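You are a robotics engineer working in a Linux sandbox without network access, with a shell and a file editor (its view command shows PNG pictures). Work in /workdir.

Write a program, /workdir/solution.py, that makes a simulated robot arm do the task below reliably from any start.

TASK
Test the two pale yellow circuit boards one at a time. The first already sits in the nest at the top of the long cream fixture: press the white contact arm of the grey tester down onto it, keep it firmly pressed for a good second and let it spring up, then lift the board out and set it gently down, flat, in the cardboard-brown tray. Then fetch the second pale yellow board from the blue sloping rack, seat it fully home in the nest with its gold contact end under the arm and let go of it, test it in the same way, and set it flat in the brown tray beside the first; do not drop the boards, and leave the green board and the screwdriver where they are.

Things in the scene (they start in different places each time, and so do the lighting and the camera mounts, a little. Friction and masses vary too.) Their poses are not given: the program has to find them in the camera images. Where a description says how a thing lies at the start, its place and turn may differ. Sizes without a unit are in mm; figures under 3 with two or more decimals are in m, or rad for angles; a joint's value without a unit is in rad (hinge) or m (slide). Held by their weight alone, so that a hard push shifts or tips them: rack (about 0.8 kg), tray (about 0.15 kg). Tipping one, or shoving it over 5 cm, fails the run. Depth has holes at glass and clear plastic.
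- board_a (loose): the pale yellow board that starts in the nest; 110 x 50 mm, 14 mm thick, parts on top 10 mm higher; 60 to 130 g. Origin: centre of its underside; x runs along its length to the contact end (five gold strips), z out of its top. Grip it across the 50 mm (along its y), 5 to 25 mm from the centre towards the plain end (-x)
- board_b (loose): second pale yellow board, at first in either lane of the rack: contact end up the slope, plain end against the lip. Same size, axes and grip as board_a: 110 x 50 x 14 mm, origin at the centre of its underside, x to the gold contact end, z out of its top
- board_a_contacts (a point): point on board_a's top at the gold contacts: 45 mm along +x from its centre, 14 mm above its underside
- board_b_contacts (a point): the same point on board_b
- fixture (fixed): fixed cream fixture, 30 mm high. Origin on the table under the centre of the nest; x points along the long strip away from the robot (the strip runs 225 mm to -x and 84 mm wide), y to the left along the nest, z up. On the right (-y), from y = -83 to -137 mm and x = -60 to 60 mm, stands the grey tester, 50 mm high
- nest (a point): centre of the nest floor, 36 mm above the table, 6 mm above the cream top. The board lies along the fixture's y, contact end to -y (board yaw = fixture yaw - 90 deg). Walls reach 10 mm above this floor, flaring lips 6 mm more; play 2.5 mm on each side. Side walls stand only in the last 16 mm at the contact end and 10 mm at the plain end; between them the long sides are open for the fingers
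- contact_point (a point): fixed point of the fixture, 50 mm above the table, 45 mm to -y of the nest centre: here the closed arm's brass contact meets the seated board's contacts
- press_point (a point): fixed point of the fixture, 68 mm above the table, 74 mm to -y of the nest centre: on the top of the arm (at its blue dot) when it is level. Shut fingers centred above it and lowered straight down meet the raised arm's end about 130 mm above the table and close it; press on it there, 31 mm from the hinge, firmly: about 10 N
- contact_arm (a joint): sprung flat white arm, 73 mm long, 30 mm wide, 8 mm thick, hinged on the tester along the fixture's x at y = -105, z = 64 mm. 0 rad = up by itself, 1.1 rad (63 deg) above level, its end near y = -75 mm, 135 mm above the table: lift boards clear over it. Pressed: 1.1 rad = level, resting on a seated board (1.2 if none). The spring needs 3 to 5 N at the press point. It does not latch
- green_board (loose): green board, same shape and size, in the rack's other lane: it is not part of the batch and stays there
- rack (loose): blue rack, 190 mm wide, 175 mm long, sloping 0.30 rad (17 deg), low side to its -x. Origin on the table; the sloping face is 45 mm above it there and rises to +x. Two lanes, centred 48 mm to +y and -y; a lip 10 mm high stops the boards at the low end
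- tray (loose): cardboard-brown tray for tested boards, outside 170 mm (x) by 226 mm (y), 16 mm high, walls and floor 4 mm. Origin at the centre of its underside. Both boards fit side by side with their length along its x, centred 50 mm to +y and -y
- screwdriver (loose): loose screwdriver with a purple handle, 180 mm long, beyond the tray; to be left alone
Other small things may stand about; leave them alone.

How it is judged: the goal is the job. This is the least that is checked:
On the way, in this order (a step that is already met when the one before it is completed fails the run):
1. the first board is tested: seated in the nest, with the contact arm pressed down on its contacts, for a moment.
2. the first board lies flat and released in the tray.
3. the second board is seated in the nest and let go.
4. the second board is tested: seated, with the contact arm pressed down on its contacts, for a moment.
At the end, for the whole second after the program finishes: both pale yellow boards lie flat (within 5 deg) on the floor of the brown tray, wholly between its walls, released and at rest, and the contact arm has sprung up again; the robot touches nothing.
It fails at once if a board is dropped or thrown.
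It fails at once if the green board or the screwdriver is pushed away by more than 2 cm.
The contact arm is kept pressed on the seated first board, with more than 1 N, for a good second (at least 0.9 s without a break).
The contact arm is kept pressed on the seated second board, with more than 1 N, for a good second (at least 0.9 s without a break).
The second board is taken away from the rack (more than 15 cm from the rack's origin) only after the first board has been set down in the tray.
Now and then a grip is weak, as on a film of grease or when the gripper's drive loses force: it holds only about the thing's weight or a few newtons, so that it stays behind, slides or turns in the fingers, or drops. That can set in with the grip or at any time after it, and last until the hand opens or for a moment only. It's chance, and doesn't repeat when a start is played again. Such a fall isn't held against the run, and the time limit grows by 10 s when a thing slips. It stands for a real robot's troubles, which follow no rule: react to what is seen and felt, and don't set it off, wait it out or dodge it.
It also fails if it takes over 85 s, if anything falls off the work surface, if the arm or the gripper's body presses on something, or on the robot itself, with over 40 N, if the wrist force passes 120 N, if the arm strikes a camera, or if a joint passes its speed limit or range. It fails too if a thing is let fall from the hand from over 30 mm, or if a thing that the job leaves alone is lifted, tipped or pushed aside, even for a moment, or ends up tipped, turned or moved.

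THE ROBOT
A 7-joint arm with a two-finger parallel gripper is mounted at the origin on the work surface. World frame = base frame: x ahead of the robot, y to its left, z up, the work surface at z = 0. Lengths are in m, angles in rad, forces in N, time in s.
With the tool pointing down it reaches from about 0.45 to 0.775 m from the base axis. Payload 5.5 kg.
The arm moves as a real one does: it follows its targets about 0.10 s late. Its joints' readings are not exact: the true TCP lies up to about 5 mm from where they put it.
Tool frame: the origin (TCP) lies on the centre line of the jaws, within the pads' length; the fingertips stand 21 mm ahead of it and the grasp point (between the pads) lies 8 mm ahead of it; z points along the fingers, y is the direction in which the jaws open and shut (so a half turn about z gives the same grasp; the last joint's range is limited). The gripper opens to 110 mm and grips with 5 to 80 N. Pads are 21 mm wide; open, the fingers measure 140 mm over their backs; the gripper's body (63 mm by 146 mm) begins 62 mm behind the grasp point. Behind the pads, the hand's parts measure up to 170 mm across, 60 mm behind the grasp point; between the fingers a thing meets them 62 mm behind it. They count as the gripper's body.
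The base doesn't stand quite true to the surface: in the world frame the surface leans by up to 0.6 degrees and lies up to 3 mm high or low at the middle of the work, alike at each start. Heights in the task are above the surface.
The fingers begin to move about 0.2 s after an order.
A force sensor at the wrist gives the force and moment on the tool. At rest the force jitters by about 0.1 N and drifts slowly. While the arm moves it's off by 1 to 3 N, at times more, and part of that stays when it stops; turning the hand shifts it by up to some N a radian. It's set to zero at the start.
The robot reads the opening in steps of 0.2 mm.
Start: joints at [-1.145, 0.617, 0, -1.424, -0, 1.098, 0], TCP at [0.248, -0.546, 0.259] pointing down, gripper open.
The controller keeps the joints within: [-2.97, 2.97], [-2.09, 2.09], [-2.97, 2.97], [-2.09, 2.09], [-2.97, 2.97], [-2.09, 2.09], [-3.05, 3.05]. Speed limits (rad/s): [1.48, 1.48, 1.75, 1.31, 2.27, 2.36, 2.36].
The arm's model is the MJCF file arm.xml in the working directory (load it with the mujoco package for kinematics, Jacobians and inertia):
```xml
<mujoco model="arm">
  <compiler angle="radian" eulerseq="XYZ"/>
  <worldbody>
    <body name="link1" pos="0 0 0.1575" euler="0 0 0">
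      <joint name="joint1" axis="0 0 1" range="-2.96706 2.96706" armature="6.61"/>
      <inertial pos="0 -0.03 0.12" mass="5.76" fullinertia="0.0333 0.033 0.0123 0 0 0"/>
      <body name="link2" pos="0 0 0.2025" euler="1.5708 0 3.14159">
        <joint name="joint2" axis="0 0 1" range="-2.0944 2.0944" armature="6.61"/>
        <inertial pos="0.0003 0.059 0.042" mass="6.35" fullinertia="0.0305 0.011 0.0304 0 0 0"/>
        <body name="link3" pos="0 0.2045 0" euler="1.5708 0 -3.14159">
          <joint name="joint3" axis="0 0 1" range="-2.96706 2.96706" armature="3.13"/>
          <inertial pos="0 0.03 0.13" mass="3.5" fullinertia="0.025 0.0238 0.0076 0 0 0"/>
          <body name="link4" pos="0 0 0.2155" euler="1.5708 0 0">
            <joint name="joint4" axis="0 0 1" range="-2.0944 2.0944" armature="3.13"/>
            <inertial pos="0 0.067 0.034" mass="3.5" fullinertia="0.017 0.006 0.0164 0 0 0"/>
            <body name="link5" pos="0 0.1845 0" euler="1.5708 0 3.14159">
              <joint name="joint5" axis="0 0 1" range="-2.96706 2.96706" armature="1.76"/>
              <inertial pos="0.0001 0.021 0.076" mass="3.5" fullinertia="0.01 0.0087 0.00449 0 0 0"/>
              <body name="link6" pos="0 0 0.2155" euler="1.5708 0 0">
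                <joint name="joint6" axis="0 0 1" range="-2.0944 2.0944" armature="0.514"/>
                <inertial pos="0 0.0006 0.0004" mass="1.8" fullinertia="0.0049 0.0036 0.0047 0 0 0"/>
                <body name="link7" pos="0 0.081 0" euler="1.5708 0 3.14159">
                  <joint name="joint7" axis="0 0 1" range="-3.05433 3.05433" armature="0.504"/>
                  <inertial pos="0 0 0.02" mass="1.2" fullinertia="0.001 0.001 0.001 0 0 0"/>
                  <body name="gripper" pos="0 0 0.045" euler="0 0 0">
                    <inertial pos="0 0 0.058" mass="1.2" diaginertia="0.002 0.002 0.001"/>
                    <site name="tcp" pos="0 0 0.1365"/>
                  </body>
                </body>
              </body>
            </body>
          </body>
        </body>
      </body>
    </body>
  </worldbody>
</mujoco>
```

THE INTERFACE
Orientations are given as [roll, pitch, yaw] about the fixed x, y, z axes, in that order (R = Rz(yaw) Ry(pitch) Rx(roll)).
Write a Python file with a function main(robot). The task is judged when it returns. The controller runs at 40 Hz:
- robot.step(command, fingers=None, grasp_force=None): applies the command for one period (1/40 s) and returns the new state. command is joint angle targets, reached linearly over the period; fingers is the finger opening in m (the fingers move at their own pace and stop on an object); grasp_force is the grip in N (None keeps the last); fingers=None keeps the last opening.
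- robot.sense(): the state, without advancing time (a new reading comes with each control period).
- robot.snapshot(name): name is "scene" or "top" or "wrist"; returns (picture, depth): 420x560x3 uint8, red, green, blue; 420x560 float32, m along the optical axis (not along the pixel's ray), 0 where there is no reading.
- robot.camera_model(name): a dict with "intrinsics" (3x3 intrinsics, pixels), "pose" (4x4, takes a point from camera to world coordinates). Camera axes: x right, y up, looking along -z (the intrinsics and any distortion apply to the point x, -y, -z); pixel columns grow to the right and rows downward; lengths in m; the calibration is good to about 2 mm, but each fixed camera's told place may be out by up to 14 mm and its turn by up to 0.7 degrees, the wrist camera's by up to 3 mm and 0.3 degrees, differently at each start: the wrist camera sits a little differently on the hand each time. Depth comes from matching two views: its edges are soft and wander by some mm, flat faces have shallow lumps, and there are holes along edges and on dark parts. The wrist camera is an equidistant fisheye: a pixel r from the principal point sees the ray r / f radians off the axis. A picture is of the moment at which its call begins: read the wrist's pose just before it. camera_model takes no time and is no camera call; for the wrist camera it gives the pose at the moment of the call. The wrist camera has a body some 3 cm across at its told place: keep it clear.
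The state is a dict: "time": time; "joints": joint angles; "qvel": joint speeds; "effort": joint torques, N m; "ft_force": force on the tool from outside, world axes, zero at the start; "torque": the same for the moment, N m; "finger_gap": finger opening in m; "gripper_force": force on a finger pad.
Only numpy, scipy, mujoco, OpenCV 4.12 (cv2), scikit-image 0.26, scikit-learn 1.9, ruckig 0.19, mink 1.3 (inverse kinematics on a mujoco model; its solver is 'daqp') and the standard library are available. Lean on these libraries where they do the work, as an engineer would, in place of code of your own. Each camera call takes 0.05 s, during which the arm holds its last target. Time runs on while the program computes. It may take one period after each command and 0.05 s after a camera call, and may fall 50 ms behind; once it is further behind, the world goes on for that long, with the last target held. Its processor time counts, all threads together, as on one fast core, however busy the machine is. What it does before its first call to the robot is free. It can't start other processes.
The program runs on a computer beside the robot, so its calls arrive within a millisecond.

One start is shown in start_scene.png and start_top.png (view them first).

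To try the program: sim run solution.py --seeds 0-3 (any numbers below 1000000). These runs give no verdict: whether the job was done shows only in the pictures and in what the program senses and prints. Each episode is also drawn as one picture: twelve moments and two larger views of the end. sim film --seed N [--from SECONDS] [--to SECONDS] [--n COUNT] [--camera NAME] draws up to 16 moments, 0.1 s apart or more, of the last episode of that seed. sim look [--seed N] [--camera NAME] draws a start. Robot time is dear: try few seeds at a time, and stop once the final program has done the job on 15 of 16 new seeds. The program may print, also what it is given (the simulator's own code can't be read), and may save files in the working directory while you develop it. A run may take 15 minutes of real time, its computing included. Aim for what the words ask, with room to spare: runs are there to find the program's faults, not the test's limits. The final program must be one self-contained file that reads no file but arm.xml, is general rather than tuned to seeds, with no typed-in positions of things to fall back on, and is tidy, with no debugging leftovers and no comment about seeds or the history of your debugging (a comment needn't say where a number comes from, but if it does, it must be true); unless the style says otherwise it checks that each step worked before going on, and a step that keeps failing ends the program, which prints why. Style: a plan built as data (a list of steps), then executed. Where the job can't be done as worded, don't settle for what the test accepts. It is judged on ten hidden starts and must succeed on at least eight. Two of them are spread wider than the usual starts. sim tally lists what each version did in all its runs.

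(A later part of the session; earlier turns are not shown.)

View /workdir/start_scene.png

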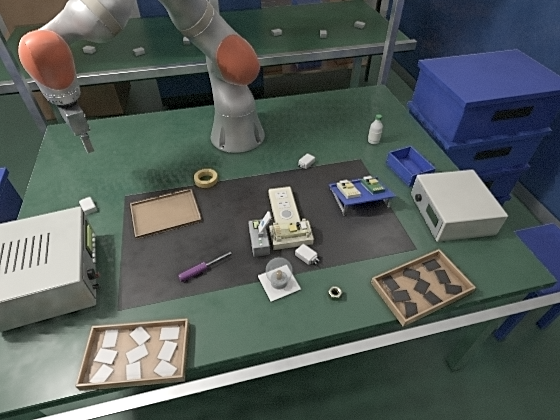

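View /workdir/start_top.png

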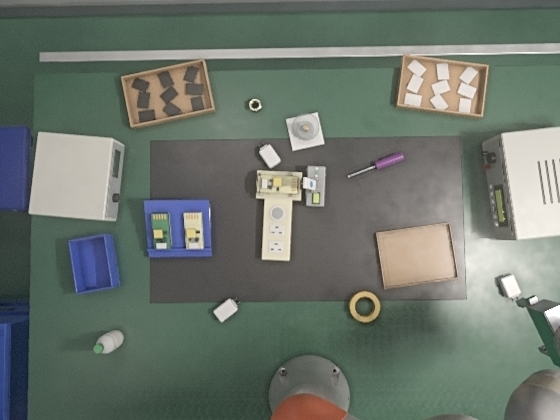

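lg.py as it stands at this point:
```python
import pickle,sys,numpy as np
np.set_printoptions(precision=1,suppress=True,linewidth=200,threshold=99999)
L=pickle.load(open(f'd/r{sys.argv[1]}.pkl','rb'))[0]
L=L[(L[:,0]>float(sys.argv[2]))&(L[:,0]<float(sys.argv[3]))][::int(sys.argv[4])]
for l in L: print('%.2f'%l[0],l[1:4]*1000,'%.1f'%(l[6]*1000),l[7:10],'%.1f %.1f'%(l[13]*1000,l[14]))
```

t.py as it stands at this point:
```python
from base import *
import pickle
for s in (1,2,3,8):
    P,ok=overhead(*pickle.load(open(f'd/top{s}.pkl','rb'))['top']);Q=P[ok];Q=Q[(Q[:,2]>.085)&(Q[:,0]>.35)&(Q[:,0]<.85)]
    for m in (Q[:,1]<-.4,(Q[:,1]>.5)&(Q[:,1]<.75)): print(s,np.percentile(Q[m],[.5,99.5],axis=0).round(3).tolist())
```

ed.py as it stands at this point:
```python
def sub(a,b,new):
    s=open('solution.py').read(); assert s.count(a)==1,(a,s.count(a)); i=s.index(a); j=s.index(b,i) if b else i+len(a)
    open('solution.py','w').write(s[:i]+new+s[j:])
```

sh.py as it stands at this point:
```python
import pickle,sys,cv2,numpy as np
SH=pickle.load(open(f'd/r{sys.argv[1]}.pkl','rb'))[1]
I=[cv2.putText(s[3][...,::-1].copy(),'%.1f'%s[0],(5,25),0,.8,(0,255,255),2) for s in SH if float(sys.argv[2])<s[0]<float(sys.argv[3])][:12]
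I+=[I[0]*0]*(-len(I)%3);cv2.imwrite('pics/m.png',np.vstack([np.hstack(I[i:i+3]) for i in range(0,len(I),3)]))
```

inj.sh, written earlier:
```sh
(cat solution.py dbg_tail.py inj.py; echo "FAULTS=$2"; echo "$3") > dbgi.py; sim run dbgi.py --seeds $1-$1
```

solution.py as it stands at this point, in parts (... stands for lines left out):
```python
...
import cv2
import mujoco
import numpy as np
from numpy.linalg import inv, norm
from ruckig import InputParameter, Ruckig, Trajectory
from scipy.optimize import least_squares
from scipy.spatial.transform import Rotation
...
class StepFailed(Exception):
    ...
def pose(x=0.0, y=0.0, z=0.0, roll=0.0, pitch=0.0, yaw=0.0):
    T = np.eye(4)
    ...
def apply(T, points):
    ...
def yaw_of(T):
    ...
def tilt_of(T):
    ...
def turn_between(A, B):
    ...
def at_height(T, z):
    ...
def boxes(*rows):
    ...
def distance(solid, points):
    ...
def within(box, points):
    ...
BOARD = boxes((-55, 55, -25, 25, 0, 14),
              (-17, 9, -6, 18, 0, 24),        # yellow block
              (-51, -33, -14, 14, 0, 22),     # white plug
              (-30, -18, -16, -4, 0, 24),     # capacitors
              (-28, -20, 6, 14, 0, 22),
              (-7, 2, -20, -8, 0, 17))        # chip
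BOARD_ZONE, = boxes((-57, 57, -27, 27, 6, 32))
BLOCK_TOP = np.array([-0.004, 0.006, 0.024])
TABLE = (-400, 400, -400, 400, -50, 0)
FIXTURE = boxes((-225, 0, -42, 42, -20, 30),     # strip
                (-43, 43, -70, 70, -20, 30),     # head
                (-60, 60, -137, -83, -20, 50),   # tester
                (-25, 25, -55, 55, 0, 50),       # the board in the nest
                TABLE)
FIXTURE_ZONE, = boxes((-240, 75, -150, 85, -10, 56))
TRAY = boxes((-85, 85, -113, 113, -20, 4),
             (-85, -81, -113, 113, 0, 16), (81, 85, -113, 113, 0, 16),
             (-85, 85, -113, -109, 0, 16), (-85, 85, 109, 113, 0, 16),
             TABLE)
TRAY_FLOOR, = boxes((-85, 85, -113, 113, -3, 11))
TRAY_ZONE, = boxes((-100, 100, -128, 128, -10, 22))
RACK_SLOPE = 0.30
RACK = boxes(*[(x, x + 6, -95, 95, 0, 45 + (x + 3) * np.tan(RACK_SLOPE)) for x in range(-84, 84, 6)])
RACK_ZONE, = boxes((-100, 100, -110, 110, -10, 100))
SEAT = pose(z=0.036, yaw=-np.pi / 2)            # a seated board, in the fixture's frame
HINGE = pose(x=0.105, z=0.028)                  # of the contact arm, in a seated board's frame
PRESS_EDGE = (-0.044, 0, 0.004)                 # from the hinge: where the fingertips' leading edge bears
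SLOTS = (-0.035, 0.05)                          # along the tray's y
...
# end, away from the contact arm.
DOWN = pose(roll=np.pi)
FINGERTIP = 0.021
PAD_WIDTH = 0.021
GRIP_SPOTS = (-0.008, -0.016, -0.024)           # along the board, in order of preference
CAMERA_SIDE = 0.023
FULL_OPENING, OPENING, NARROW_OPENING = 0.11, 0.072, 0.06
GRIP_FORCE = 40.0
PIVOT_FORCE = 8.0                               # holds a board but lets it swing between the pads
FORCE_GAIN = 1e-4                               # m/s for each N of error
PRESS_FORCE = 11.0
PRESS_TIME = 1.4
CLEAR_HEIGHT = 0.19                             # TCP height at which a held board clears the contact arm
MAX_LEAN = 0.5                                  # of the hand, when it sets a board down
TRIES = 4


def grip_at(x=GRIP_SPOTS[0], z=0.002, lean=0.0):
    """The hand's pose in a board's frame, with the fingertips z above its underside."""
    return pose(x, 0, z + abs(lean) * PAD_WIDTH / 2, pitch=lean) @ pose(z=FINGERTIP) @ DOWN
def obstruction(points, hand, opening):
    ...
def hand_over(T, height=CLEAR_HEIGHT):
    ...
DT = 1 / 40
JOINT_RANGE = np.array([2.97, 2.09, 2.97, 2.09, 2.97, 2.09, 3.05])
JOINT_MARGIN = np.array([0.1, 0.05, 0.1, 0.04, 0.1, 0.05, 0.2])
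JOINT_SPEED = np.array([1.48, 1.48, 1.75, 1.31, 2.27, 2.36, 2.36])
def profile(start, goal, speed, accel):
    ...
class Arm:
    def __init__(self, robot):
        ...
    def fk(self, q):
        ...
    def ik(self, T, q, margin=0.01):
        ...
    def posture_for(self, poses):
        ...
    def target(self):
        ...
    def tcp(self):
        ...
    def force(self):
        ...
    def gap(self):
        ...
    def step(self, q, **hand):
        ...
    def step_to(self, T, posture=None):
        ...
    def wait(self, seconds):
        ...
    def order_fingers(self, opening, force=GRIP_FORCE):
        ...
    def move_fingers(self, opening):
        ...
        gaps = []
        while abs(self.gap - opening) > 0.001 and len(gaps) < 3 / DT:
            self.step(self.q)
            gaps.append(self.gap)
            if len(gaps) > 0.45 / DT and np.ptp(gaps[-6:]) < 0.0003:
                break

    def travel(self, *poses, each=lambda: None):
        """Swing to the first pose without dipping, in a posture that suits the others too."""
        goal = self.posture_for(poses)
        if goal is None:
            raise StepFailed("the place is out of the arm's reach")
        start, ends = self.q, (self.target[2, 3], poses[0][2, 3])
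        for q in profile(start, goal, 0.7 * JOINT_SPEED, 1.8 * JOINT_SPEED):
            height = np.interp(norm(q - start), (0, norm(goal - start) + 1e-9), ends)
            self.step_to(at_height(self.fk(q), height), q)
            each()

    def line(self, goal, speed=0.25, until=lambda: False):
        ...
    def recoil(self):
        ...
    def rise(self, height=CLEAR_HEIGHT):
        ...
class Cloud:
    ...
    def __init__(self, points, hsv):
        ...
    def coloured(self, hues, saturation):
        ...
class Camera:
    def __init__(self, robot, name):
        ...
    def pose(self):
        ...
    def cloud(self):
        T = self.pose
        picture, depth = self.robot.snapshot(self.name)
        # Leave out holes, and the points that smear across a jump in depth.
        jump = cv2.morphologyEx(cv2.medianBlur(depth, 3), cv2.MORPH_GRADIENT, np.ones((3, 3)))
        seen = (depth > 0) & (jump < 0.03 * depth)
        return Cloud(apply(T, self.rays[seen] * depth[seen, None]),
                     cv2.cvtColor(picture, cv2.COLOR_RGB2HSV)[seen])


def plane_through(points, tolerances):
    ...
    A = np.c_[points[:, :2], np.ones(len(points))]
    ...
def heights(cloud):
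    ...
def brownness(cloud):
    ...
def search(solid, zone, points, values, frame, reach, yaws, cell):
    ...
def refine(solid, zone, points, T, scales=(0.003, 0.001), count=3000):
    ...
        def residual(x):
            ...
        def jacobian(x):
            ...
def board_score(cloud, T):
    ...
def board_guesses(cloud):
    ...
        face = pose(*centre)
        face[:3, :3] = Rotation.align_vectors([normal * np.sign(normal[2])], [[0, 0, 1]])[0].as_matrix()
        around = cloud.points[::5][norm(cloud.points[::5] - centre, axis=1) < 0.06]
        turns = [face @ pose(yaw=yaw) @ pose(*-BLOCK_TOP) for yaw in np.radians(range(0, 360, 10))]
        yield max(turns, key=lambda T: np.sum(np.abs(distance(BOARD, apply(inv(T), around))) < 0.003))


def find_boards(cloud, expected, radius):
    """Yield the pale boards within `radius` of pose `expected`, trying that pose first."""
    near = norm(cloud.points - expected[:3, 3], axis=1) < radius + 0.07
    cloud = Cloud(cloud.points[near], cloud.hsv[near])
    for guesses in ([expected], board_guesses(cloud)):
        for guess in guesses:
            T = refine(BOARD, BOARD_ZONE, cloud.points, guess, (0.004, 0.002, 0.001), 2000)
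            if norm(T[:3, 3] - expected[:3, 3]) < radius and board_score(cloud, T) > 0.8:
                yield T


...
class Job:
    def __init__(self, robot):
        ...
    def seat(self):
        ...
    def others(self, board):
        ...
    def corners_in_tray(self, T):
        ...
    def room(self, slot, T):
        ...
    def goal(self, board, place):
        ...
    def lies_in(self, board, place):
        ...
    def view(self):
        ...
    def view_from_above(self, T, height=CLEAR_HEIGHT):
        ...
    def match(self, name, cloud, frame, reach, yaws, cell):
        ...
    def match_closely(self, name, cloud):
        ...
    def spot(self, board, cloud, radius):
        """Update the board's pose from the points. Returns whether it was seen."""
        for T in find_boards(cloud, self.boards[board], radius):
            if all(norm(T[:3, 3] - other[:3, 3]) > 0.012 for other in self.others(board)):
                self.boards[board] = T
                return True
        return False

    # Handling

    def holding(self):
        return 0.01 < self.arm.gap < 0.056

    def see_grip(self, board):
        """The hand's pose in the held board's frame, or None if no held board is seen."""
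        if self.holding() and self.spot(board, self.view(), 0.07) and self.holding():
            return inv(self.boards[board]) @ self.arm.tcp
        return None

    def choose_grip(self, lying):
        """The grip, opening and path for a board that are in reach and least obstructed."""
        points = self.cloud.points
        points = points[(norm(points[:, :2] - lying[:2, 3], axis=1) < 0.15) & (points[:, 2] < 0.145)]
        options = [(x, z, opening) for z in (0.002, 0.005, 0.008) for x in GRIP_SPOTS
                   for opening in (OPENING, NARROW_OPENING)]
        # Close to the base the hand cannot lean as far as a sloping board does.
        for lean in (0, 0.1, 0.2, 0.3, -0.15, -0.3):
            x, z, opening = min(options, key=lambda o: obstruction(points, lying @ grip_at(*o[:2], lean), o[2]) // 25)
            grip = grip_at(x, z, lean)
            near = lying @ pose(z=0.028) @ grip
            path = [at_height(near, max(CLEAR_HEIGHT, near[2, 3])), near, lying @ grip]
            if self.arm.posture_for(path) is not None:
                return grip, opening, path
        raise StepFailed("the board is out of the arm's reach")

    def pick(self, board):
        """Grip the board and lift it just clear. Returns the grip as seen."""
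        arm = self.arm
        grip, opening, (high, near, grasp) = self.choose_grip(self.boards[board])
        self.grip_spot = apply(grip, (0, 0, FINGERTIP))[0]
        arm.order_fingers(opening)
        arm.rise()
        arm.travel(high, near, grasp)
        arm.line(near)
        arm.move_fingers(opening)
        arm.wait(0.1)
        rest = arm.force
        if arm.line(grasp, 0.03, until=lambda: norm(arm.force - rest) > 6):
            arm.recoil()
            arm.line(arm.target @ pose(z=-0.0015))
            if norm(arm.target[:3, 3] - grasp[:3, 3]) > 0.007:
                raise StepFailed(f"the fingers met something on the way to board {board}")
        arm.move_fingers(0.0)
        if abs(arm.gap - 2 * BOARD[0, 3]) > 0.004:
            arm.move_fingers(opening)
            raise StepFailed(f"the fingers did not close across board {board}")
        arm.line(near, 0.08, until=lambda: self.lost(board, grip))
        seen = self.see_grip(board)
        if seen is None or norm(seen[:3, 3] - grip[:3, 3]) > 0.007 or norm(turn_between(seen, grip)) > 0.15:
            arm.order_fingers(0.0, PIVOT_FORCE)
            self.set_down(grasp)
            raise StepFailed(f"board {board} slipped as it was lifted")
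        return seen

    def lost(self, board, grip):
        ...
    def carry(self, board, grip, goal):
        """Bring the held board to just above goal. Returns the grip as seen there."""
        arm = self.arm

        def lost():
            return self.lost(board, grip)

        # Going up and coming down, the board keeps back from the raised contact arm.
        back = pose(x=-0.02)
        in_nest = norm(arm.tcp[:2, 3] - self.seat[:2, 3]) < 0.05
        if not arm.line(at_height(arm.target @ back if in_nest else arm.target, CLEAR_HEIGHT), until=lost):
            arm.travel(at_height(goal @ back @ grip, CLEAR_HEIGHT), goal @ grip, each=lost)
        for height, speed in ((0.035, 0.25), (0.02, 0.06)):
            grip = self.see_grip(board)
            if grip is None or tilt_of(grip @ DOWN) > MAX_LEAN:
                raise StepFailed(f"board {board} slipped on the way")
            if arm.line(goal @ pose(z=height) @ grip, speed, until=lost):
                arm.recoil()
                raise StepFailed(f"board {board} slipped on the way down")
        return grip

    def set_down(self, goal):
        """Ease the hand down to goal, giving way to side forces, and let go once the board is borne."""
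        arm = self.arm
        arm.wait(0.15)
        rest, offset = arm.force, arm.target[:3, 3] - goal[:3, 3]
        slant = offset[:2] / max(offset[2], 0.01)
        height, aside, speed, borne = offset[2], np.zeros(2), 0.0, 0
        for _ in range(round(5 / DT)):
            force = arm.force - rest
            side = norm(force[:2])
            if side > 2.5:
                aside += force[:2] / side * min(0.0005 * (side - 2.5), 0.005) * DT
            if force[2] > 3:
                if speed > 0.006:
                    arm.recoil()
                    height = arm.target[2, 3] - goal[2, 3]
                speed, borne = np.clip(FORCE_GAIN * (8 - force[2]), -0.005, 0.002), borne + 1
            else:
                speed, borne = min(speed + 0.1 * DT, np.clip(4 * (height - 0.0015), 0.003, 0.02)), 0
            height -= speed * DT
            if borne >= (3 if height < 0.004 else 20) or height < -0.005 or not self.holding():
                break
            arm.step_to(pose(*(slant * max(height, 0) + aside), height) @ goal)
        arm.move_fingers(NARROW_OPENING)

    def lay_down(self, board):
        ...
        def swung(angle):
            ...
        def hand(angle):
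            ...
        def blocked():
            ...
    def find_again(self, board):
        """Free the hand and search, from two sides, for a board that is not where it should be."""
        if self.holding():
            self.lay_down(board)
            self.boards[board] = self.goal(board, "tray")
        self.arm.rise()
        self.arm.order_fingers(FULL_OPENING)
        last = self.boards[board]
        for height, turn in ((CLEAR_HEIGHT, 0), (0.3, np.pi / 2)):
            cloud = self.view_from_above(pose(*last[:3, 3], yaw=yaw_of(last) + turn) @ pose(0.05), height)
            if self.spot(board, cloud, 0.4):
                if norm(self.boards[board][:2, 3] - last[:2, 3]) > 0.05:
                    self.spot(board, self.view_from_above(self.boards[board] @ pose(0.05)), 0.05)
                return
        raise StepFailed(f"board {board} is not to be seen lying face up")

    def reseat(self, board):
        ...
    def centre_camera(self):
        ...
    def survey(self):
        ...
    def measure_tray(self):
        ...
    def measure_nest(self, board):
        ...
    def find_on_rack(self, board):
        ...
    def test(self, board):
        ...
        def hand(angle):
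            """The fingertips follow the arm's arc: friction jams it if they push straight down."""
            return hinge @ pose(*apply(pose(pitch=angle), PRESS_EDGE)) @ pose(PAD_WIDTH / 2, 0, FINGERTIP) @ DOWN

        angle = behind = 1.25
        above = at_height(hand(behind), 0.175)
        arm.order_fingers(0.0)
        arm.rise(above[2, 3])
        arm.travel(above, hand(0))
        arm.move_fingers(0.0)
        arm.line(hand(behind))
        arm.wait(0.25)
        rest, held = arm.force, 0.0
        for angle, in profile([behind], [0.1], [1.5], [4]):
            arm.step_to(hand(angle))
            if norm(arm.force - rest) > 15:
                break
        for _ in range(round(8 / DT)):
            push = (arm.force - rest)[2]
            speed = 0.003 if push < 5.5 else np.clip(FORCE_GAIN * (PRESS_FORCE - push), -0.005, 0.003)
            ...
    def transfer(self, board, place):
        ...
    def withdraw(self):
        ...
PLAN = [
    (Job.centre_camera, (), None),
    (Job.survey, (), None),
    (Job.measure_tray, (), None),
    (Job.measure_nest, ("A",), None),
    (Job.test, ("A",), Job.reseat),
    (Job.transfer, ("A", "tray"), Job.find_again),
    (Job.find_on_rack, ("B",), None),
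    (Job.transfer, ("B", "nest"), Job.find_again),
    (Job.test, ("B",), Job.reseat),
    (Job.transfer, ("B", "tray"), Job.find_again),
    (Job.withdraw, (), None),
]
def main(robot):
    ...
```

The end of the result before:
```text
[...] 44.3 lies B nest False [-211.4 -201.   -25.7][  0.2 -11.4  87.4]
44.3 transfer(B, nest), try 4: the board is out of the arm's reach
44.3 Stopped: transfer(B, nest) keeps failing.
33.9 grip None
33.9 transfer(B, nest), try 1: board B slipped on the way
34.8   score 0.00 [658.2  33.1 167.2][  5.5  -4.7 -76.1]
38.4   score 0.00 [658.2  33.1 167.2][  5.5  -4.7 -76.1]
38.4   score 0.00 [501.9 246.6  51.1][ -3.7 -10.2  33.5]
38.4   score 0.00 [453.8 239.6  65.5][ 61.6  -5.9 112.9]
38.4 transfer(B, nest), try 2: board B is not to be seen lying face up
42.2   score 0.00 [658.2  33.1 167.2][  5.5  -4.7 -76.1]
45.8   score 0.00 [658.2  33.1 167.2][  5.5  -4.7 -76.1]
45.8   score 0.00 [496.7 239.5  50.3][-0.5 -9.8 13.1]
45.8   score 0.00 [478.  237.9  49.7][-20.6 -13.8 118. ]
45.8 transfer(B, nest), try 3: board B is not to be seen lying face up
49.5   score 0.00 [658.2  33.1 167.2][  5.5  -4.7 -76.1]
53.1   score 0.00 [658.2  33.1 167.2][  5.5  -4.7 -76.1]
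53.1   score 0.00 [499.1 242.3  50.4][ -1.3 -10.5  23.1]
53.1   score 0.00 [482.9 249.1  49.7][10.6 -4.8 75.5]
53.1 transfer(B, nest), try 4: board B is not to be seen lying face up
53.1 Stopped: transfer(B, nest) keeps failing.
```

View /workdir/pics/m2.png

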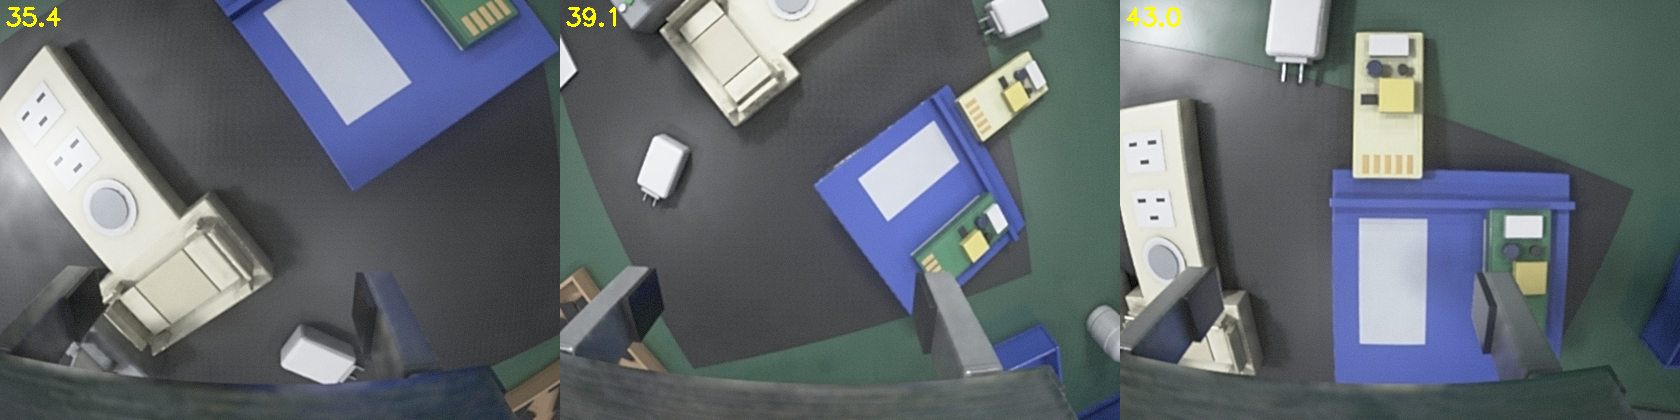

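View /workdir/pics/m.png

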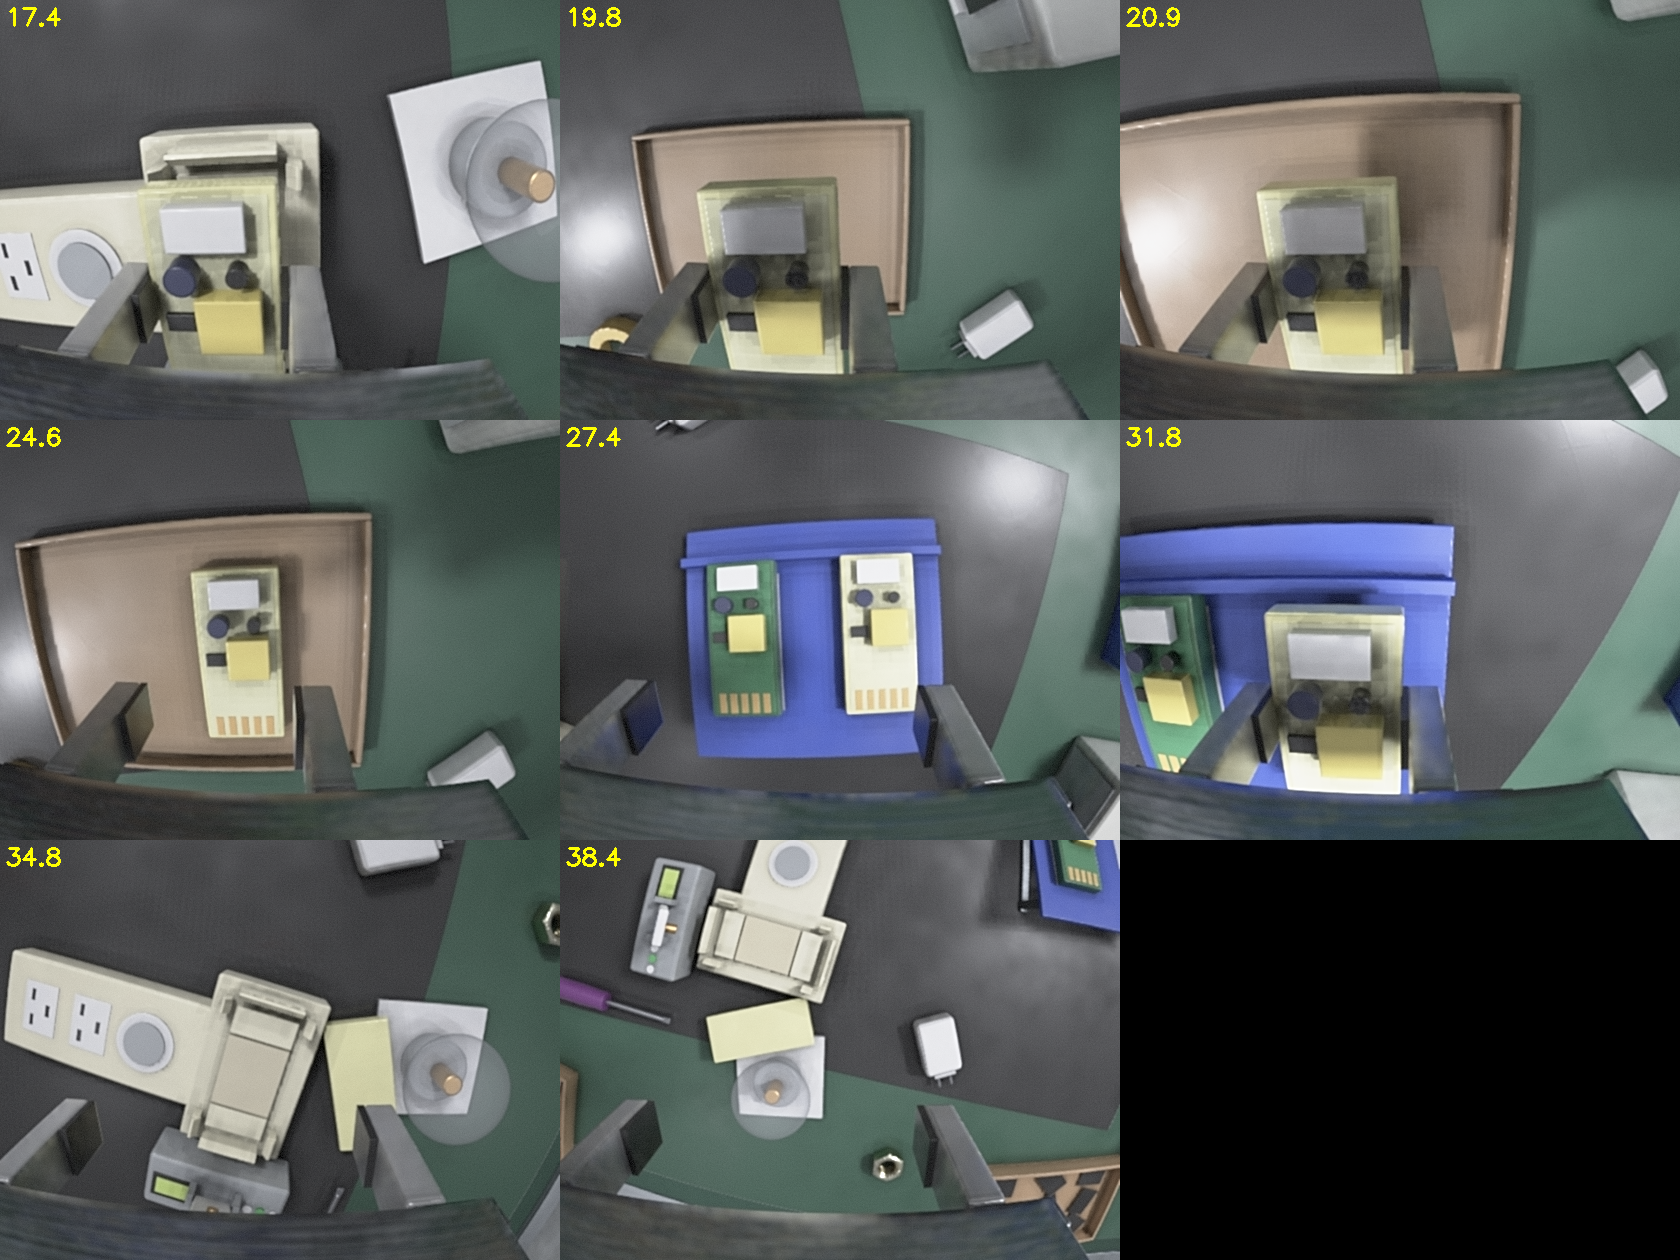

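```bash
cd /workdir; python lg.py 467084 16.2 18 6; python lg.py 467084 22.8 23.8 4; cat > t.py <<'E'
exec(open('off.py').read().split('for tag')[0])
L,SH,th=pickle.load(open('d/r467084.pkl','rb'));print(th['fixture'][:3,3]*1e3)
for sh in SH[3:7]:
    P=Camera(F(sh),'wrist').cloud().points; Q=P[(P[:,0]>.75)&(abs(P[:,1])<.06)&(P[:,2]>.03)&(P[:,2]<.14)];print(sh[0],len(Q),np.percentile(Q,[2,50,98],axis=0)*1e3)
E
python t.py
```

```text
16.23 [652.9 -30.4  63. ] 62.9 [-0.2 -0.9  0.1] 72.1 0.0
16.38 [652.9 -30.4  62.9] 62.9 [ 0.1 -0.6  0.1] 62.8 0.0
16.52 [653.1 -30.4  63. ] 62.9 [ 2.5 -0.6 -0.4] 50.0 39.7
16.68 [653.1 -30.4  63. ] 63.1 [ 2.4 -0.7 -0.4] 50.0 39.7
16.82 [653.  -30.4  65.4] 70.9 [ 2.9 -1.  -2.4] 50.0 39.7
16.98 [652.8 -30.3  75.8] 82.9 [-0.2 -0.4 -0.2] 50.0 39.6
17.12 [652.8 -30.2  87. ] 90.7 [ 0.2 -0.5  0.4] 50.0 39.6
17.27 [652.8 -30.1  90.8] 90.9 [ 0.1 -0.7 -0.4] 50.0 39.6
17.48 [652.7 -30.1  90.9] 91.1 [ 0.1 -0.9 -0.6] 50.0 39.6
17.62 [652.6 -29.6  93.4] 100.8 [-0.3 -1.4 -2.6] 50.0 39.6
17.77 [652.9 -25.9 111.6] 130.8 [ 0.6 -0.6 -1.9] 50.0 39.6
17.93 [653.8 -19.1 145.5] 166.4 [-0.3 -0.3 -0.6] 50.0 39.6
22.82 [ 371.1 -423.2   30.6] 30.3 [-0.5  0.2 -0.1] 50.0 39.6
22.93 [ 371.1 -423.2   30.3] 30.0 [-0.3 -0.2 -0.2] 50.0 39.6
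23.02 [ 371.1 -423.2   30. ] 29.7 [-0.2 -0.4 -0.3] 50.0 39.6
23.12 [ 371.1 -423.2   29.7] 29.4 [-0.3 -0.1 -0.2] 50.0 39.6
23.23 [ 371.1 -423.2   29.4] 29.1 [ 0.1 -0.1  0.6] 50.0 39.6
23.32 [ 371.2 -423.3   29.3] 29.1 [-1.5  1.3 10. ] 50.0 39.6
23.43 [ 371.2 -423.3   29.3] 29.1 [-1.5  1.5 10.4] 50.0 39.6
23.52 [ 371.2 -423.3   29.3] 29.1 [-0.6  0.1  0. ] 52.8 0.0
23.62 [ 371.2 -423.2   29.1] 29.1 [-0.2 -0.   0. ] 59.0 0.0
23.73 [ 371.1 -423.2   29.2] 30.4 [-0.1 -0.3 -0.7] 60.0 0.0
[653.1 -39.1   4.5]
Traceback (most recent call last):
  File "/workdir/t.py", line 4, in <module>
    P=Camera(F(sh),'wrist').cloud().points; Q=P[(P[:,0]>.75)&(abs(P[:,1])<.06)&(P[:,2]>.03)&(P[:,2]<.14)];print(sh[0],len(Q),np.percentile(Q,[2,50,98],axis=0)*1e3)
                                                                                                                             ~~~~~~~~~~~~~^^^^^^^^^^^^^^^^^^^^
IndexError: index -1 is out of bounds for axis 0 with size 0
```

```bash
cd /workdir; python - <<'E'
from ed import sub
sub('MAX_LEAN = 0.5 ',None,'''LOW_HEIGHT = 0.135                              # TCP height at which it clears everything else
LEANS = (0, 0.1, 0.2, 0.3, -0.15, -0.3)         # of the hand towards the board's contact end
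MAX_LEAN = 0.38''')
sub('for lean in (0, 0.1, 0.2, 0.3, -0.15, -0.3):',None,'for lean in LEANS:')
sub('each=lambda: None):',None,'swing=1.0, each=lambda: None):')
sub('        for q in profile(start, goal, 0.7 * JOINT_SPEED,',None,'        for q in profile(start, goal, np.r_[swing, 0.7 * JOINT_SPEED[1:]],')
sub('suits the others too."""',None,'''suits the others too.

        `swing` limits the speed of joint 1; `each` is called after every period.
        """''')
sub('        if not arm.line(at_height(arm.target @ back','        for height, speed','''        sides = apply(inv(self.things["fixture"]), [arm.tcp[:3, 3], goal[:3, 3]])[:, 1]
        level = LOW_HEIGHT if sides.min() > -0.005 else CLEAR_HEIGHT
        lifted = at_height(arm.target @ back if in_nest else arm.target, max(level, arm.target[2, 3]))
        if not arm.line(lifted, until=lost):
            arm.travel(at_height(goal @ back @ grip, level), goal @ grip, swing=0.55, each=lost)
''')
sub('        for height, turn in','            if self.spot(board, cloud, 0.4)','''        for height, ahead in ((CLEAR_HEIGHT, 0.04), (0.33, -0.06), (0.33, 0.14)):
            cloud = self.view_from_above(pose(*last[:3, 3], yaw=yaw_of(last)) @ pose(ahead), height)
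''')
sub('search, from two sides, for',None,'search, ever more widely, for')
E
bash inj.sh 18 "{}" "
_cg=Job.choose_grip; _L=LEANS; LEANS=(-0.7,)
def cg(s,T):
    global LEANS
    r=_cg(s,T); LEANS=_L; return r
Job.choose_grip=cg"; grep -hE "choose|grip|lies|lower" $(ls -t d/r*.txt|head -1); bash inj.sh 17 "{2:(2.2,.058,.3)}"
```

```text
seed 18: ran (63.24 s, 0.69 s of it while the program computed)
  peaks (forces smoothed over 0.04 s; joint_speed as a share of its limit): {'wrist_N': 24.11, 'joint_speed': 0.7}
  printed:
    18.6 transfer(A, tray), try 1: the place is out of the arm's reach
    61.9 Both boards are tested and lie in the tray.
    tag 456498
seed 18 drawn, picture: /workdir/pics/film_34_18.png
1 run
3.7 lies A nest True [ 0.6  0.9 -0.2][ 0.  -0.4 -1.8]
13.5 lies A nest True [-0.4 -0.3 -0.6][ 0.1 -0.4 -2.3]
13.5 lies A tray False [  53.8 -366.2   32.2][ 0.1 -0.3 73.1]
13.5 choose [-21.5   0.   25.4][ -0.  -40.1   0. ] 0.072
17.8 grip [-20.4   1.   23.1][ -0.3 -40.7  -1.9]
24.3 lower [ 0.  -0.   2.7]
26.2 lies A tray True [ 3.  -0.5  0.1][-0.1 -0.4 -2.1]
28.4 lies B nest False [-396.5 -172.     9. ][ -0.  -17.5 126.9]
28.4 choose [-8.  0. 23.][-0.  0.  0.] 0.072
32.8 grip [-11.1   0.7  22.9][ 0.2 -0.1 -0.4]
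35.3 grip [-11.1   0.9  22.9][ 0.2 -0.1 -0.7]
36.1 grip [-11.1   0.6  22.9][ 0.1 -0.  -0.3]
39.2 lower [ 0.   0.  -0.2]
40.1 lies B nest True [ 0.6 -0.6 -0. ][ 0.1 -0.3 -1.1]
49.8 lies B nest True [-0.7 -1.9 -0.5][ 0.2 -0.3 -0.7]
49.8 lies B tray False [  55.4 -282.    32.3][ 0.2 -0.3 74.7]
49.8 choose [-8.  0. 23.][-0.  0.  0.] 0.072
53.8 grip [-8.9  0.3 22.6][ 0.2 -0.1 -0.2]
56.2 grip [-8.8  1.  22.6][-0.1 -0.1 -0.4]
57.3 grip [-8.9  0.9 22.6][ 0.1 -0.1 -0.9]
60.2 lower [ 0.  -0.   0.3]
61.2 lies B tray True [0.4 0.3 0.5][ 0.1 -0.4 -1.2]
seed 17: ran (86.28 s, 0.68 s of it while the program computed)
  peaks (forces smoothed over 0.04 s; joint_speed as a share of its limit): {'wrist_N': 42.41, 'joint_speed': 0.67}
  printed:
    33.1 INJECT (2.2, 0.058, 0.3)
    34.2 transfer(B, nest), try 1: board B slipped on the way
    71.2 transfer(B, tray), try 1: board B slipped as it was lifted
    85.0 Both boards are tested and lie in the tray.
    tag 467084
seed 17 drawn, picture: /workdir/pics/film_35_17.png
1 run
```

```bash
cd /workdir; sed -n '/^34.2/,$p' d/r467084.txt; python - <<'E'
import pickle,numpy as np
L=pickle.load(open('d/r467084.pkl','rb'))[0];f=np.linalg.norm(L[:,7:10],axis=1);print(L[f>20,0],f[f>20].round())
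E
python lg.py 467084 67.5 72 5; python sh.py 467084 34 48
```

View /workdir/pics/m.png

```text
34.2 grip None
34.2 transfer(B, nest), try 1: board B slipped on the way
35.8   score 0.00 [634.3  71.8 112.5][  3.6  -6.  -68.5]
35.8   score 0.00 [598.2 147.    3.3][-0.1 -0.  22.2]
35.8   score 0.27 [637.1 107.9  -6.3][ 17.4 -11.4  62.2]
36.9   score 0.00 [634.3  71.8 112.5][  3.6  -6.  -68.5]
36.9   score 0.00 [455.7 235.7  45.1][ -0.9 -18.   13.2]
36.9   score 0.97 [595.6 143.1   2.7][  0.2  -0.7 -32.7]
38.2   score 0.99 [594.3 142.7   3.2][  0.   -0.6 -32.8]
38.2 lies B nest False [-178.3  -68.9  -35.9][-0.  -0.  60.3]
38.2 choose [-8.  0. 23.][-0.  0.  0.] 0.072
42.2   score 1.00 [594.3 142.1  29.9][  0.3   2.1 -32.7]
42.2 grip [-9.8  0.6 23.8][-0.3 -2.7 -0.1]
44.2   score 1.00 [654.2 -19.  111.1][  0.3  -0.2 -93.1]
44.2 grip [-9.9  0.4 23.9][-0.1 -2.7 -0.1]
45.0   score 1.00 [652.5 -38.7  75.5][  0.5  -0.4 -93.4]
45.0 grip [-9.8  0.6 23.8][-0.1 -2.6  0.1]
48.0 lower [-0.  -0.  -0.2]
49.0   score 1.00 [652.1 -39.3  40.4][  0.4  -0.6 -93.6]
49.0 lies B nest True [ 0.4 -0.9 -0. ][-0.1 -0.3 -0.4]
58.4   score 0.99 [652.  -38.7  40. ][  0.4  -0.5 -93.6]
58.4 lies B nest True [-0.2 -1.1 -0.4][-0.1 -0.2 -0.5]
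58.4 lies B tray False [-217.4 -342.7   34.4][ 0.  -0.2 96.5]
58.4 choose [-8.  0. 23.][-0.  0.  0.] 0.072
62.3   score 1.00 [646.2 -35.3  58.4][  6.1  -0.8 -91.5]
62.3 grip [-4.8 10.9 32.8][-5.6  0.1 -2.1]
71.2 lower [-0.1  0.2 27.5]
71.2 transfer(B, tray), try 1: board B slipped as it was lifted
72.8   score 0.00 [646.2 -35.3  58.4][  6.1  -0.8 -91.5]
72.8   score 0.97 [655.7 -40.9  40.1][  0.3  -0.5 -91.9]
72.8 lies B tray False [-221.4 -341.2   34.4][-0.1 -0.2 98.3]
72.8 choose [-8.  0. 23.][-0.  0.  0.] 0.072
76.8   score 1.00 [654.8 -40.4  68.7][  0.5  -0.4 -92.6]
76.8 grip [-7.8  0.7 22.4][-0.3 -0.1  0.8]
79.4   score 1.00 [ 397.5 -341.5  167.6][  0.2   0.3 169.9]
79.4 grip [-7.8  0.6 22.3][-0.2 -0.   0.7]
80.6   score 1.00 [ 377.7 -337.6   40.6][  0.2   0.4 169.6]
80.6 grip [-7.9  0.8 22.4][-0.2  0.   1. ]
83.3 lower [ 0.  -0.   0.8]
84.2   score 0.99 [ 377.3 -338.6    6.5][ -0.   -0.  170.4]
84.2 lies B tray True [0.5 0.7 0.9][-0.3 -0.4  0.6]
85.0 Both boards are tested and lie in the tray.
[61.8917 61.9167 61.9417 61.9667 61.9917 62.0167 62.0417 62.0917 62.1167
 62.1417 62.1667 62.1917 62.2167 62.2417] [79. 25. 30. 30. 28. 26. 22. 58. 21. 30. 30. 29. 29. 29.]
67.52 [652.5 -30.2  91.3] 90.8 [ 0.  -0.8  0.2] 31.2 8.4
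67.64 [652.4 -30.2  90.8] 89.8 [ 0.  -0.5  6.7] 30.9 10.6
67.77 [652.5 -30.2  91.3] 90.8 [ 0.5 -0.6  0.5] 31.2 8.4
67.89 [652.4 -30.2  90.8] 89.8 [ 0.1 -0.5  7.5] 31.2 10.8
68.02 [652.5 -30.2  91.3] 90.8 [ 0.1 -0.4  0.6] 31.2 8.4
68.14 [652.4 -30.2  90.8] 89.8 [ 0.1 -0.3  7.4] 30.9 10.9
68.27 [652.5 -30.2  91.3] 90.8 [ 0.5 -0.5  0.4] 31.2 8.4
68.39 [652.4 -30.2  90.8] 89.8 [ 0.1 -0.3  7.5] 30.9 11.0
68.52 [652.5 -30.2  91.3] 90.8 [ 0.4 -0.8  0.5] 31.2 8.4
68.64 [652.4 -30.2  90.8] 89.8 [ 0.1 -0.4  7.9] 30.9 11.0
68.77 [652.5 -30.2  91.3] 90.7 [ 0.3 -0.7  0.4] 31.2 8.4
68.89 [652.4 -30.2  90.7] 89.8 [ 0.5 -0.6  7.7] 30.9 11.0
69.02 [652.5 -30.2  91.3] 90.7 [ 0.2 -0.6  0.8] 31.2 8.4
69.14 [652.4 -30.2  90.8] 89.8 [ 0.1 -0.2  8. ] 30.9 11.0
69.27 [652.5 -30.2  91.3] 90.8 [ 0.4 -0.8  0.6] 31.2 8.4
69.39 [652.4 -30.2  90.8] 91.6 [ 0.2 -0.6  7.7] 30.9 11.0
69.52 [652.5 -30.2  91.2] 90.8 [ 0.  -0.3 -0.1] 31.2 8.4
69.64 [652.4 -30.2  90.7] 91.7 [ 0.2 -0.7  9.9] 30.9 11.9
69.77 [652.5 -30.2  91.2] 90.7 [ 0.3 -0.5 -0.2] 31.2 8.4
69.89 [652.4 -30.2  90.7] 91.7 [-0.4 -0.5 10.4] 30.9 12.2
70.02 [652.5 -30.2  91.2] 90.7 [ 0.1 -0.9 -0.1] 31.2 8.4
70.14 [652.4 -30.2  90.7] 91.7 [-0.1 -0.4 10.9] 30.9 12.3
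70.27 [652.5 -30.2  91.2] 90.7 [ 0.  -1.  -0.2] 31.2 8.4
70.39 [652.5 -30.2  90.6] 91.7 [ 0.1 -0.7 10.7] 30.9 12.4
70.52 [652.5 -30.2  91.2] 90.7 [ 0.1 -0.6 -0.6] 31.2 8.4
70.64 [652.5 -30.2  90.7] 91.7 [-0.1 -0.4 10.8] 30.9 12.4
70.77 [652.5 -30.2  91.2] 90.7 [ 0.5 -0.6  0.1] 31.2 8.4
70.89 [652.4 -30.2  90.7] 90.4 [-0.7 -0.4  7.7] 30.2 40.4
71.02 [652.4 -30.2  90.7] 90.4 [-0.9 -0.2  8.3] 30.2 40.4
71.14 [652.4 -30.2  90.5] 90.4 [ 0.7 -0.7  3.2] 55.5 1.5
71.27 [652.3 -30.2  90.5] 90.5 [ 0.1 -0.7  2. ] 59.7 1.0
71.39 [652.2 -30.2  91.8] 97.3 [ 0.1 -0.9 -1.7] 60.0 0.1
71.52 [652.  -30.2 103. ] 119.0 [-0.6 -0.8 -2.5] 60.0 0.0
71.64 [652.2 -30.2 127.8] 149.7 [ 0.6 -0.1 -0.8] 60.0 0.0
71.77 [652.4 -30.2 157.8] 176.4 [-0.3 -0.7  1.4] 60.0 0.0
71.89 [652.5 -30.2 180.4] 188.7 [ 0.  -1.1  2.7] 60.0 0.0
```

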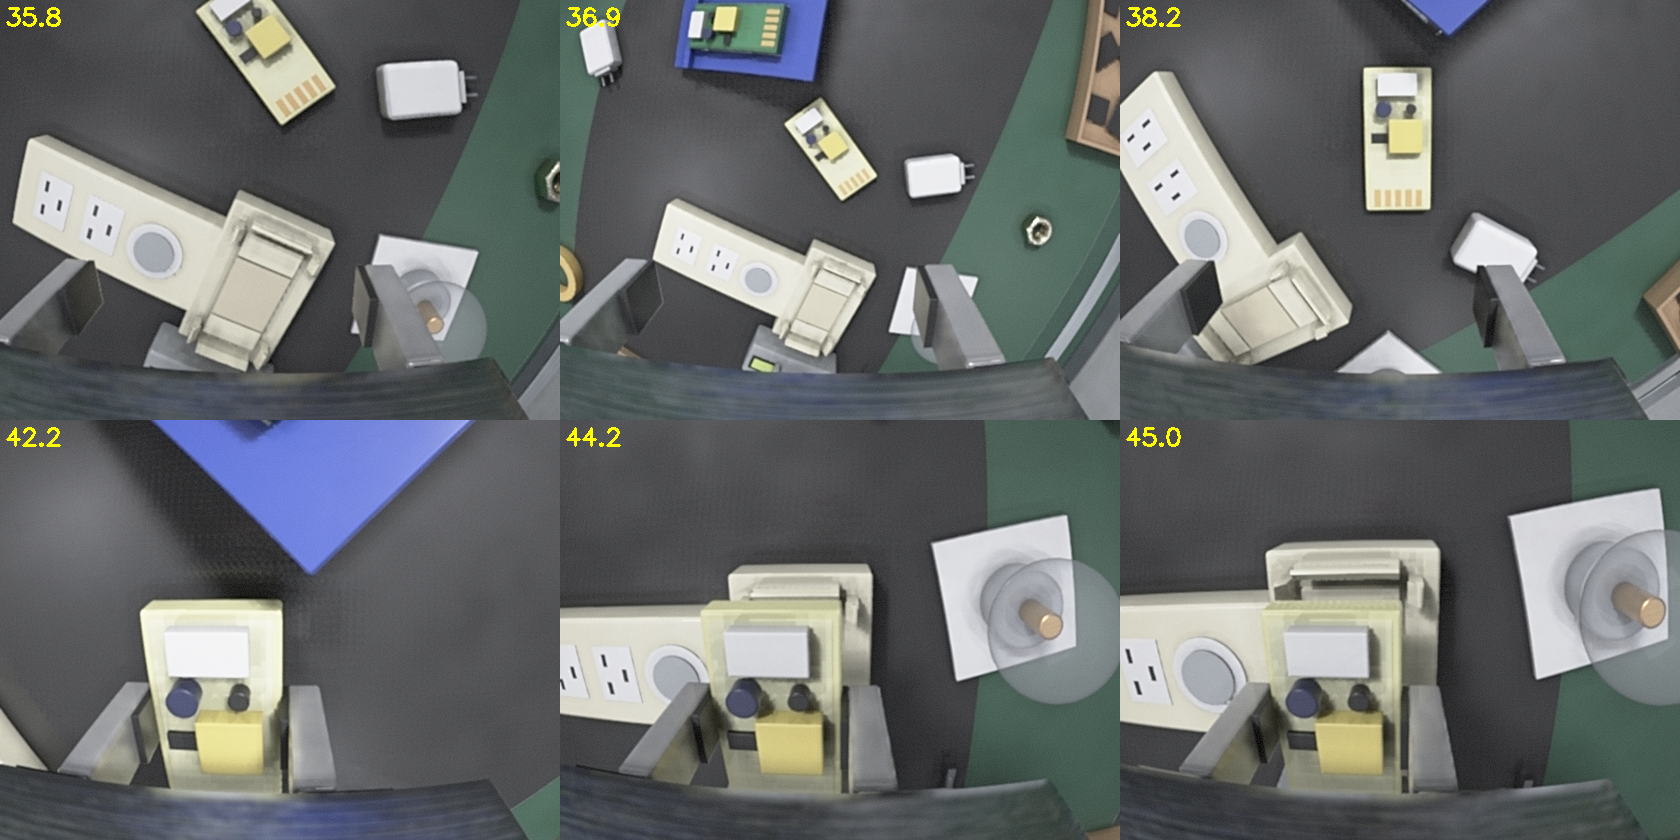

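```bash
cd /workdir; python - <<'E'
from ed import sub
sub('        height, aside, speed, borne = ','\n','        height, aside, speed, top_speed, borne = offset[2], np.zeros(2), 0.0, 0.02, 0')
sub('''                if speed > 0.006:
                    arm.recoil()
                    height = arm.target[2, 3] - goal[2, 3]''',None,'''                if speed > 2 * TOUCH_SPEED:
                    arm.recoil()
                    height, top_speed = arm.target[2, 3] - goal[2, 3], TOUCH_SPEED''')
sub('0.0015), 0.003, 0.02)',None,'0.0015), TOUCH_SPEED, top_speed)')
sub('0.003 if push < 5.5 else np.clip(FORCE_GAIN * (PRESS_FORCE - push), -0.005, 0.003)',None,'TOUCH_SPEED if push < 5.5 else max(FORCE_GAIN * (PRESS_FORCE - push), -0.005)')
sub('FORCE_GAIN = 1e-4 ',None,'TOUCH_SPEED = 0.003\nFORCE_GAIN = 1e-4 ')
sub('GRIP_FORCE = 40.0',None,'GRIP_FORCE = 32.0')
sub('        if abs(arm.gap - 2 * BOARD[0, 3]) > 0.004:',None,'        if not self.holding_edges():')
sub('until=lambda: self.lost(board, grip))',None,'until=lambda: self.lost(board, grip) or not self.holding_edges())')
sub('    def see_grip(',None,'''    def holding_edges(self):
        return abs(self.arm.gap - 2 * BOARD[0, 3]) < 0.004

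    def see_grip(''')
sub('if self.holding() and self.spot(board, self.view(), 0.07) and self.holding():',None,'if self.holding_edges() and self.spot(board, self.view(), 0.07):')
E
cat > t.py <<'E'
exec(open('off.py').read().split('for tag')[0])
src=open('solution.py').read()
V={}
for n,s in (('filt',src),('nofilt',src.replace('jump < 0.03','jump < 3')),('f.06',src.replace('jump < 0.03','jump < 0.06')),('more',src.replace('0.001), 2000','0.001), 8000').replace('ftol=1e-4','ftol=1e-6'))):
    V[n]={};exec(s,V[n])
for f in glob.glob('d/r*.pkl'):
    L,SH,th=pickle.load(open(f,'rb'));out=[]
    for n,g in V.items():
        c=g['Camera'](F(SH[4]),'wrist').cloud();Fx=g['refine'](FIXTURE,FIXTURE_ZONE,c.points,th['fixture'],count=8000);r=[yaw_of(inv(th['fixture'])@Fx)]
        for sh in SH[4:6]:
            c=g['Camera'](F(sh),'wrist').cloud();T=next(g['find_boards'](c,Fx@SEAT,.02));r.append(yaw_of(inv(Fx@SEAT)@T))
        out.append(np.degrees(r))
    print(f,*out)
E
python t.py
```

```text
d/r436135.pkl [ 0.  -1.2 -1.5] [-0.1 -0.5  0. ] [-0.1 -0.7 -0.4] [ 0.  -1.7 -1.8]
d/r467217.pkl [ 0.1 -0.9 -1.6] [ 0.   0.  -0.1] [-0.  -0.3 -0.3] [ 0.1 -1.3 -1.6]
d/r438623.pkl [-0.  -1.4 -2.2] [-0.1  0.2  0.6] [-0.   0.8 -0.9] [-0.  -1.  -2.1]
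d/r459926.pkl [-0.  -0.8 -2.2] [-0.   0.   0.2] [-0.  -0.3 -0.1] [-0.  -1.  -1.7]
d/r447822.pkl [0.  1.2 1.4] [-0.  -0.   0.7] [-0.  -0.6  0.7] [0.  1.1 2.2]
d/r463593.pkl [0.  0.9 2.3] [-0.   0.3  0.1] [-0.1  0.3  0.2] [-0.  -1.7  1.4]
d/r443639.pkl [0.  1.9 1.7] [-0.   0.3 -0.1] [0.  0.6 0.6] [0.1 1.8 1.6]
d/r448999.pkl [-0.  -1.7 -2.4] [-0.   0.5  0.5] [-0.  -0.4 -0. ] [-0.  -1.3 -1.9]
d/r467084.pkl [ 0.  -0.6 -2.4] [-0.   0.1  0. ] [-0.   0.1 -0.2] [ 0.  -0.6 -2.3]
d/r432166.pkl [-0.   1.6  1.9] [-0.  -0.  -0.4] [-0.  -0.2 -0.3] [0.  1.8 1.7]
d/r445361.pkl [0.1 1.8 2. ] [0.  0.2 0.1] [-0.  -0.2  0.5] [0.1 1.5 2.2]
d/r456498.pkl [ 0.  -1.2  1.9] [0.  0.1 0.3] [-0.  -0.4  0. ] [ 0.  -1.3 -1.4]
d/r429469.pkl [0.  1.7 2.4] [0.  0.1 0.4] [-0.   0.1  0.1] [-0.   1.8  2.1]
d/r465382.pkl [0.  1.3 1.8] [-0.   0.1  0.8] [-0.   0.3  0.4] [0.1 1.9 1.9]
d/r449034.pkl [0.  1.5 2. ] [-0.   0.5 -0.4] [-0.   1.1  0.4] [0.  1.6 1.8]
d/r467710.pkl [0.  2.2 2. ] [ 0.   0.7 -0.1] [-0.   0.2 -0.1] [0.  1.4 2. ]
d/r424341.pkl [0.  1.4 1.1] [0.  0.1 0.1] [ 0.   0.2 -0.1] [ 0.  -0.9 -1.6]
```

```bash
cd /workdir; python - <<'E'
from ed import sub
sub('        # Leave out holes','        return Cloud(apply(T, self.rays','        seen = depth > 0\n')
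E
cat > t.py <<'E'
exec(open('off.py').read().split('for tag')[0])
for f in glob.glob('d/r*.pkl'):
    L,SH,th=pickle.load(open(f,'rb'));out=[]
    for sh in SH[5:]:
        if sh[6]<.07 or sh[5][2,3]<.18: continue
        c=Camera(F(sh),'wrist').cloud(); x,y,z=apply(inv(sh[5]),c.points).T
        k=~((abs(x)<.016)&(abs(abs(y)-sh[6]/2-.01)<.012)&(z<.025))&(z>-.05); c=Cloud(c.points[k],c.hsv[k])
        T=next(find_boards(c,pose(*sh[5][:2,3],.12),.17),None)
        if T is not None: out.append([int(obstruction(c.points[c.points[:,2]<.145],T@grip_at(x),.072)) for x in GRIP_SPOTS])
        else: out.append(None)
    print(f,*out)
E
python t.py
```

```text
d/r436135.pkl [0, 0, 0] [0, 0, 0] None [8, 8, 6] [0, 0, 0]
d/r467217.pkl [0, 0, 0] [0, 0, 0] [0, 0, 0]
d/r438623.pkl [0, 0, 0] [4, 0, 0] None None [0, 0, 27] [0, 0, 31] [0, 0, 37]
d/r459926.pkl [0, 0, 0] [0, 0, 0] [0, 0, 0]
d/r447822.pkl [0, 0, 0] [0, 0, 0] [0, 0, 0]
d/r463593.pkl [0, 0, 0] [0, 0, 0] [0, 0, 0] [0, 0, 0] [17, 0, 0] [2, 0, 0] [0, 0, 0]
d/r443639.pkl [0, 0, 0] [0, 0, 0] [0, 0, 0]
d/r448999.pkl [0, 0, 0] [0, 0, 0] [0, 0, 0]
d/r467084.pkl [0, 0, 0] [1, 0, 0] [0, 0, 0] [0, 0, 0] [0, 0, 0] [0, 0, 0] [2, 0, 0]
d/r432166.pkl [0, 0, 0] [0, 0, 0] [0, 0, 0]
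d/r445361.pkl [0, 0, 0] [1, 0, 0] [0, 0, 0] [0, 0, 0] [0, 0, 0]
d/r456498.pkl [0, 0, 0] [0, 0, 0] [0, 0, 0] [0, 0, 0]
d/r429469.pkl [0, 0, 0] [0, 0, 0] [0, 0, 0]
d/r465382.pkl [0, 0, 0] [0, 0, 0] [0, 0, 0]
d/r449034.pkl [0, 0, 0] [0, 0, 0] [0, 0, 0] [0, 0, 0]
d/r467710.pkl [0, 0, 0] [0, 0, 0] [0, 0, 0]
d/r424341.pkl [0, 0, 0] [0, 0, 0] [0, 0, 0]
```

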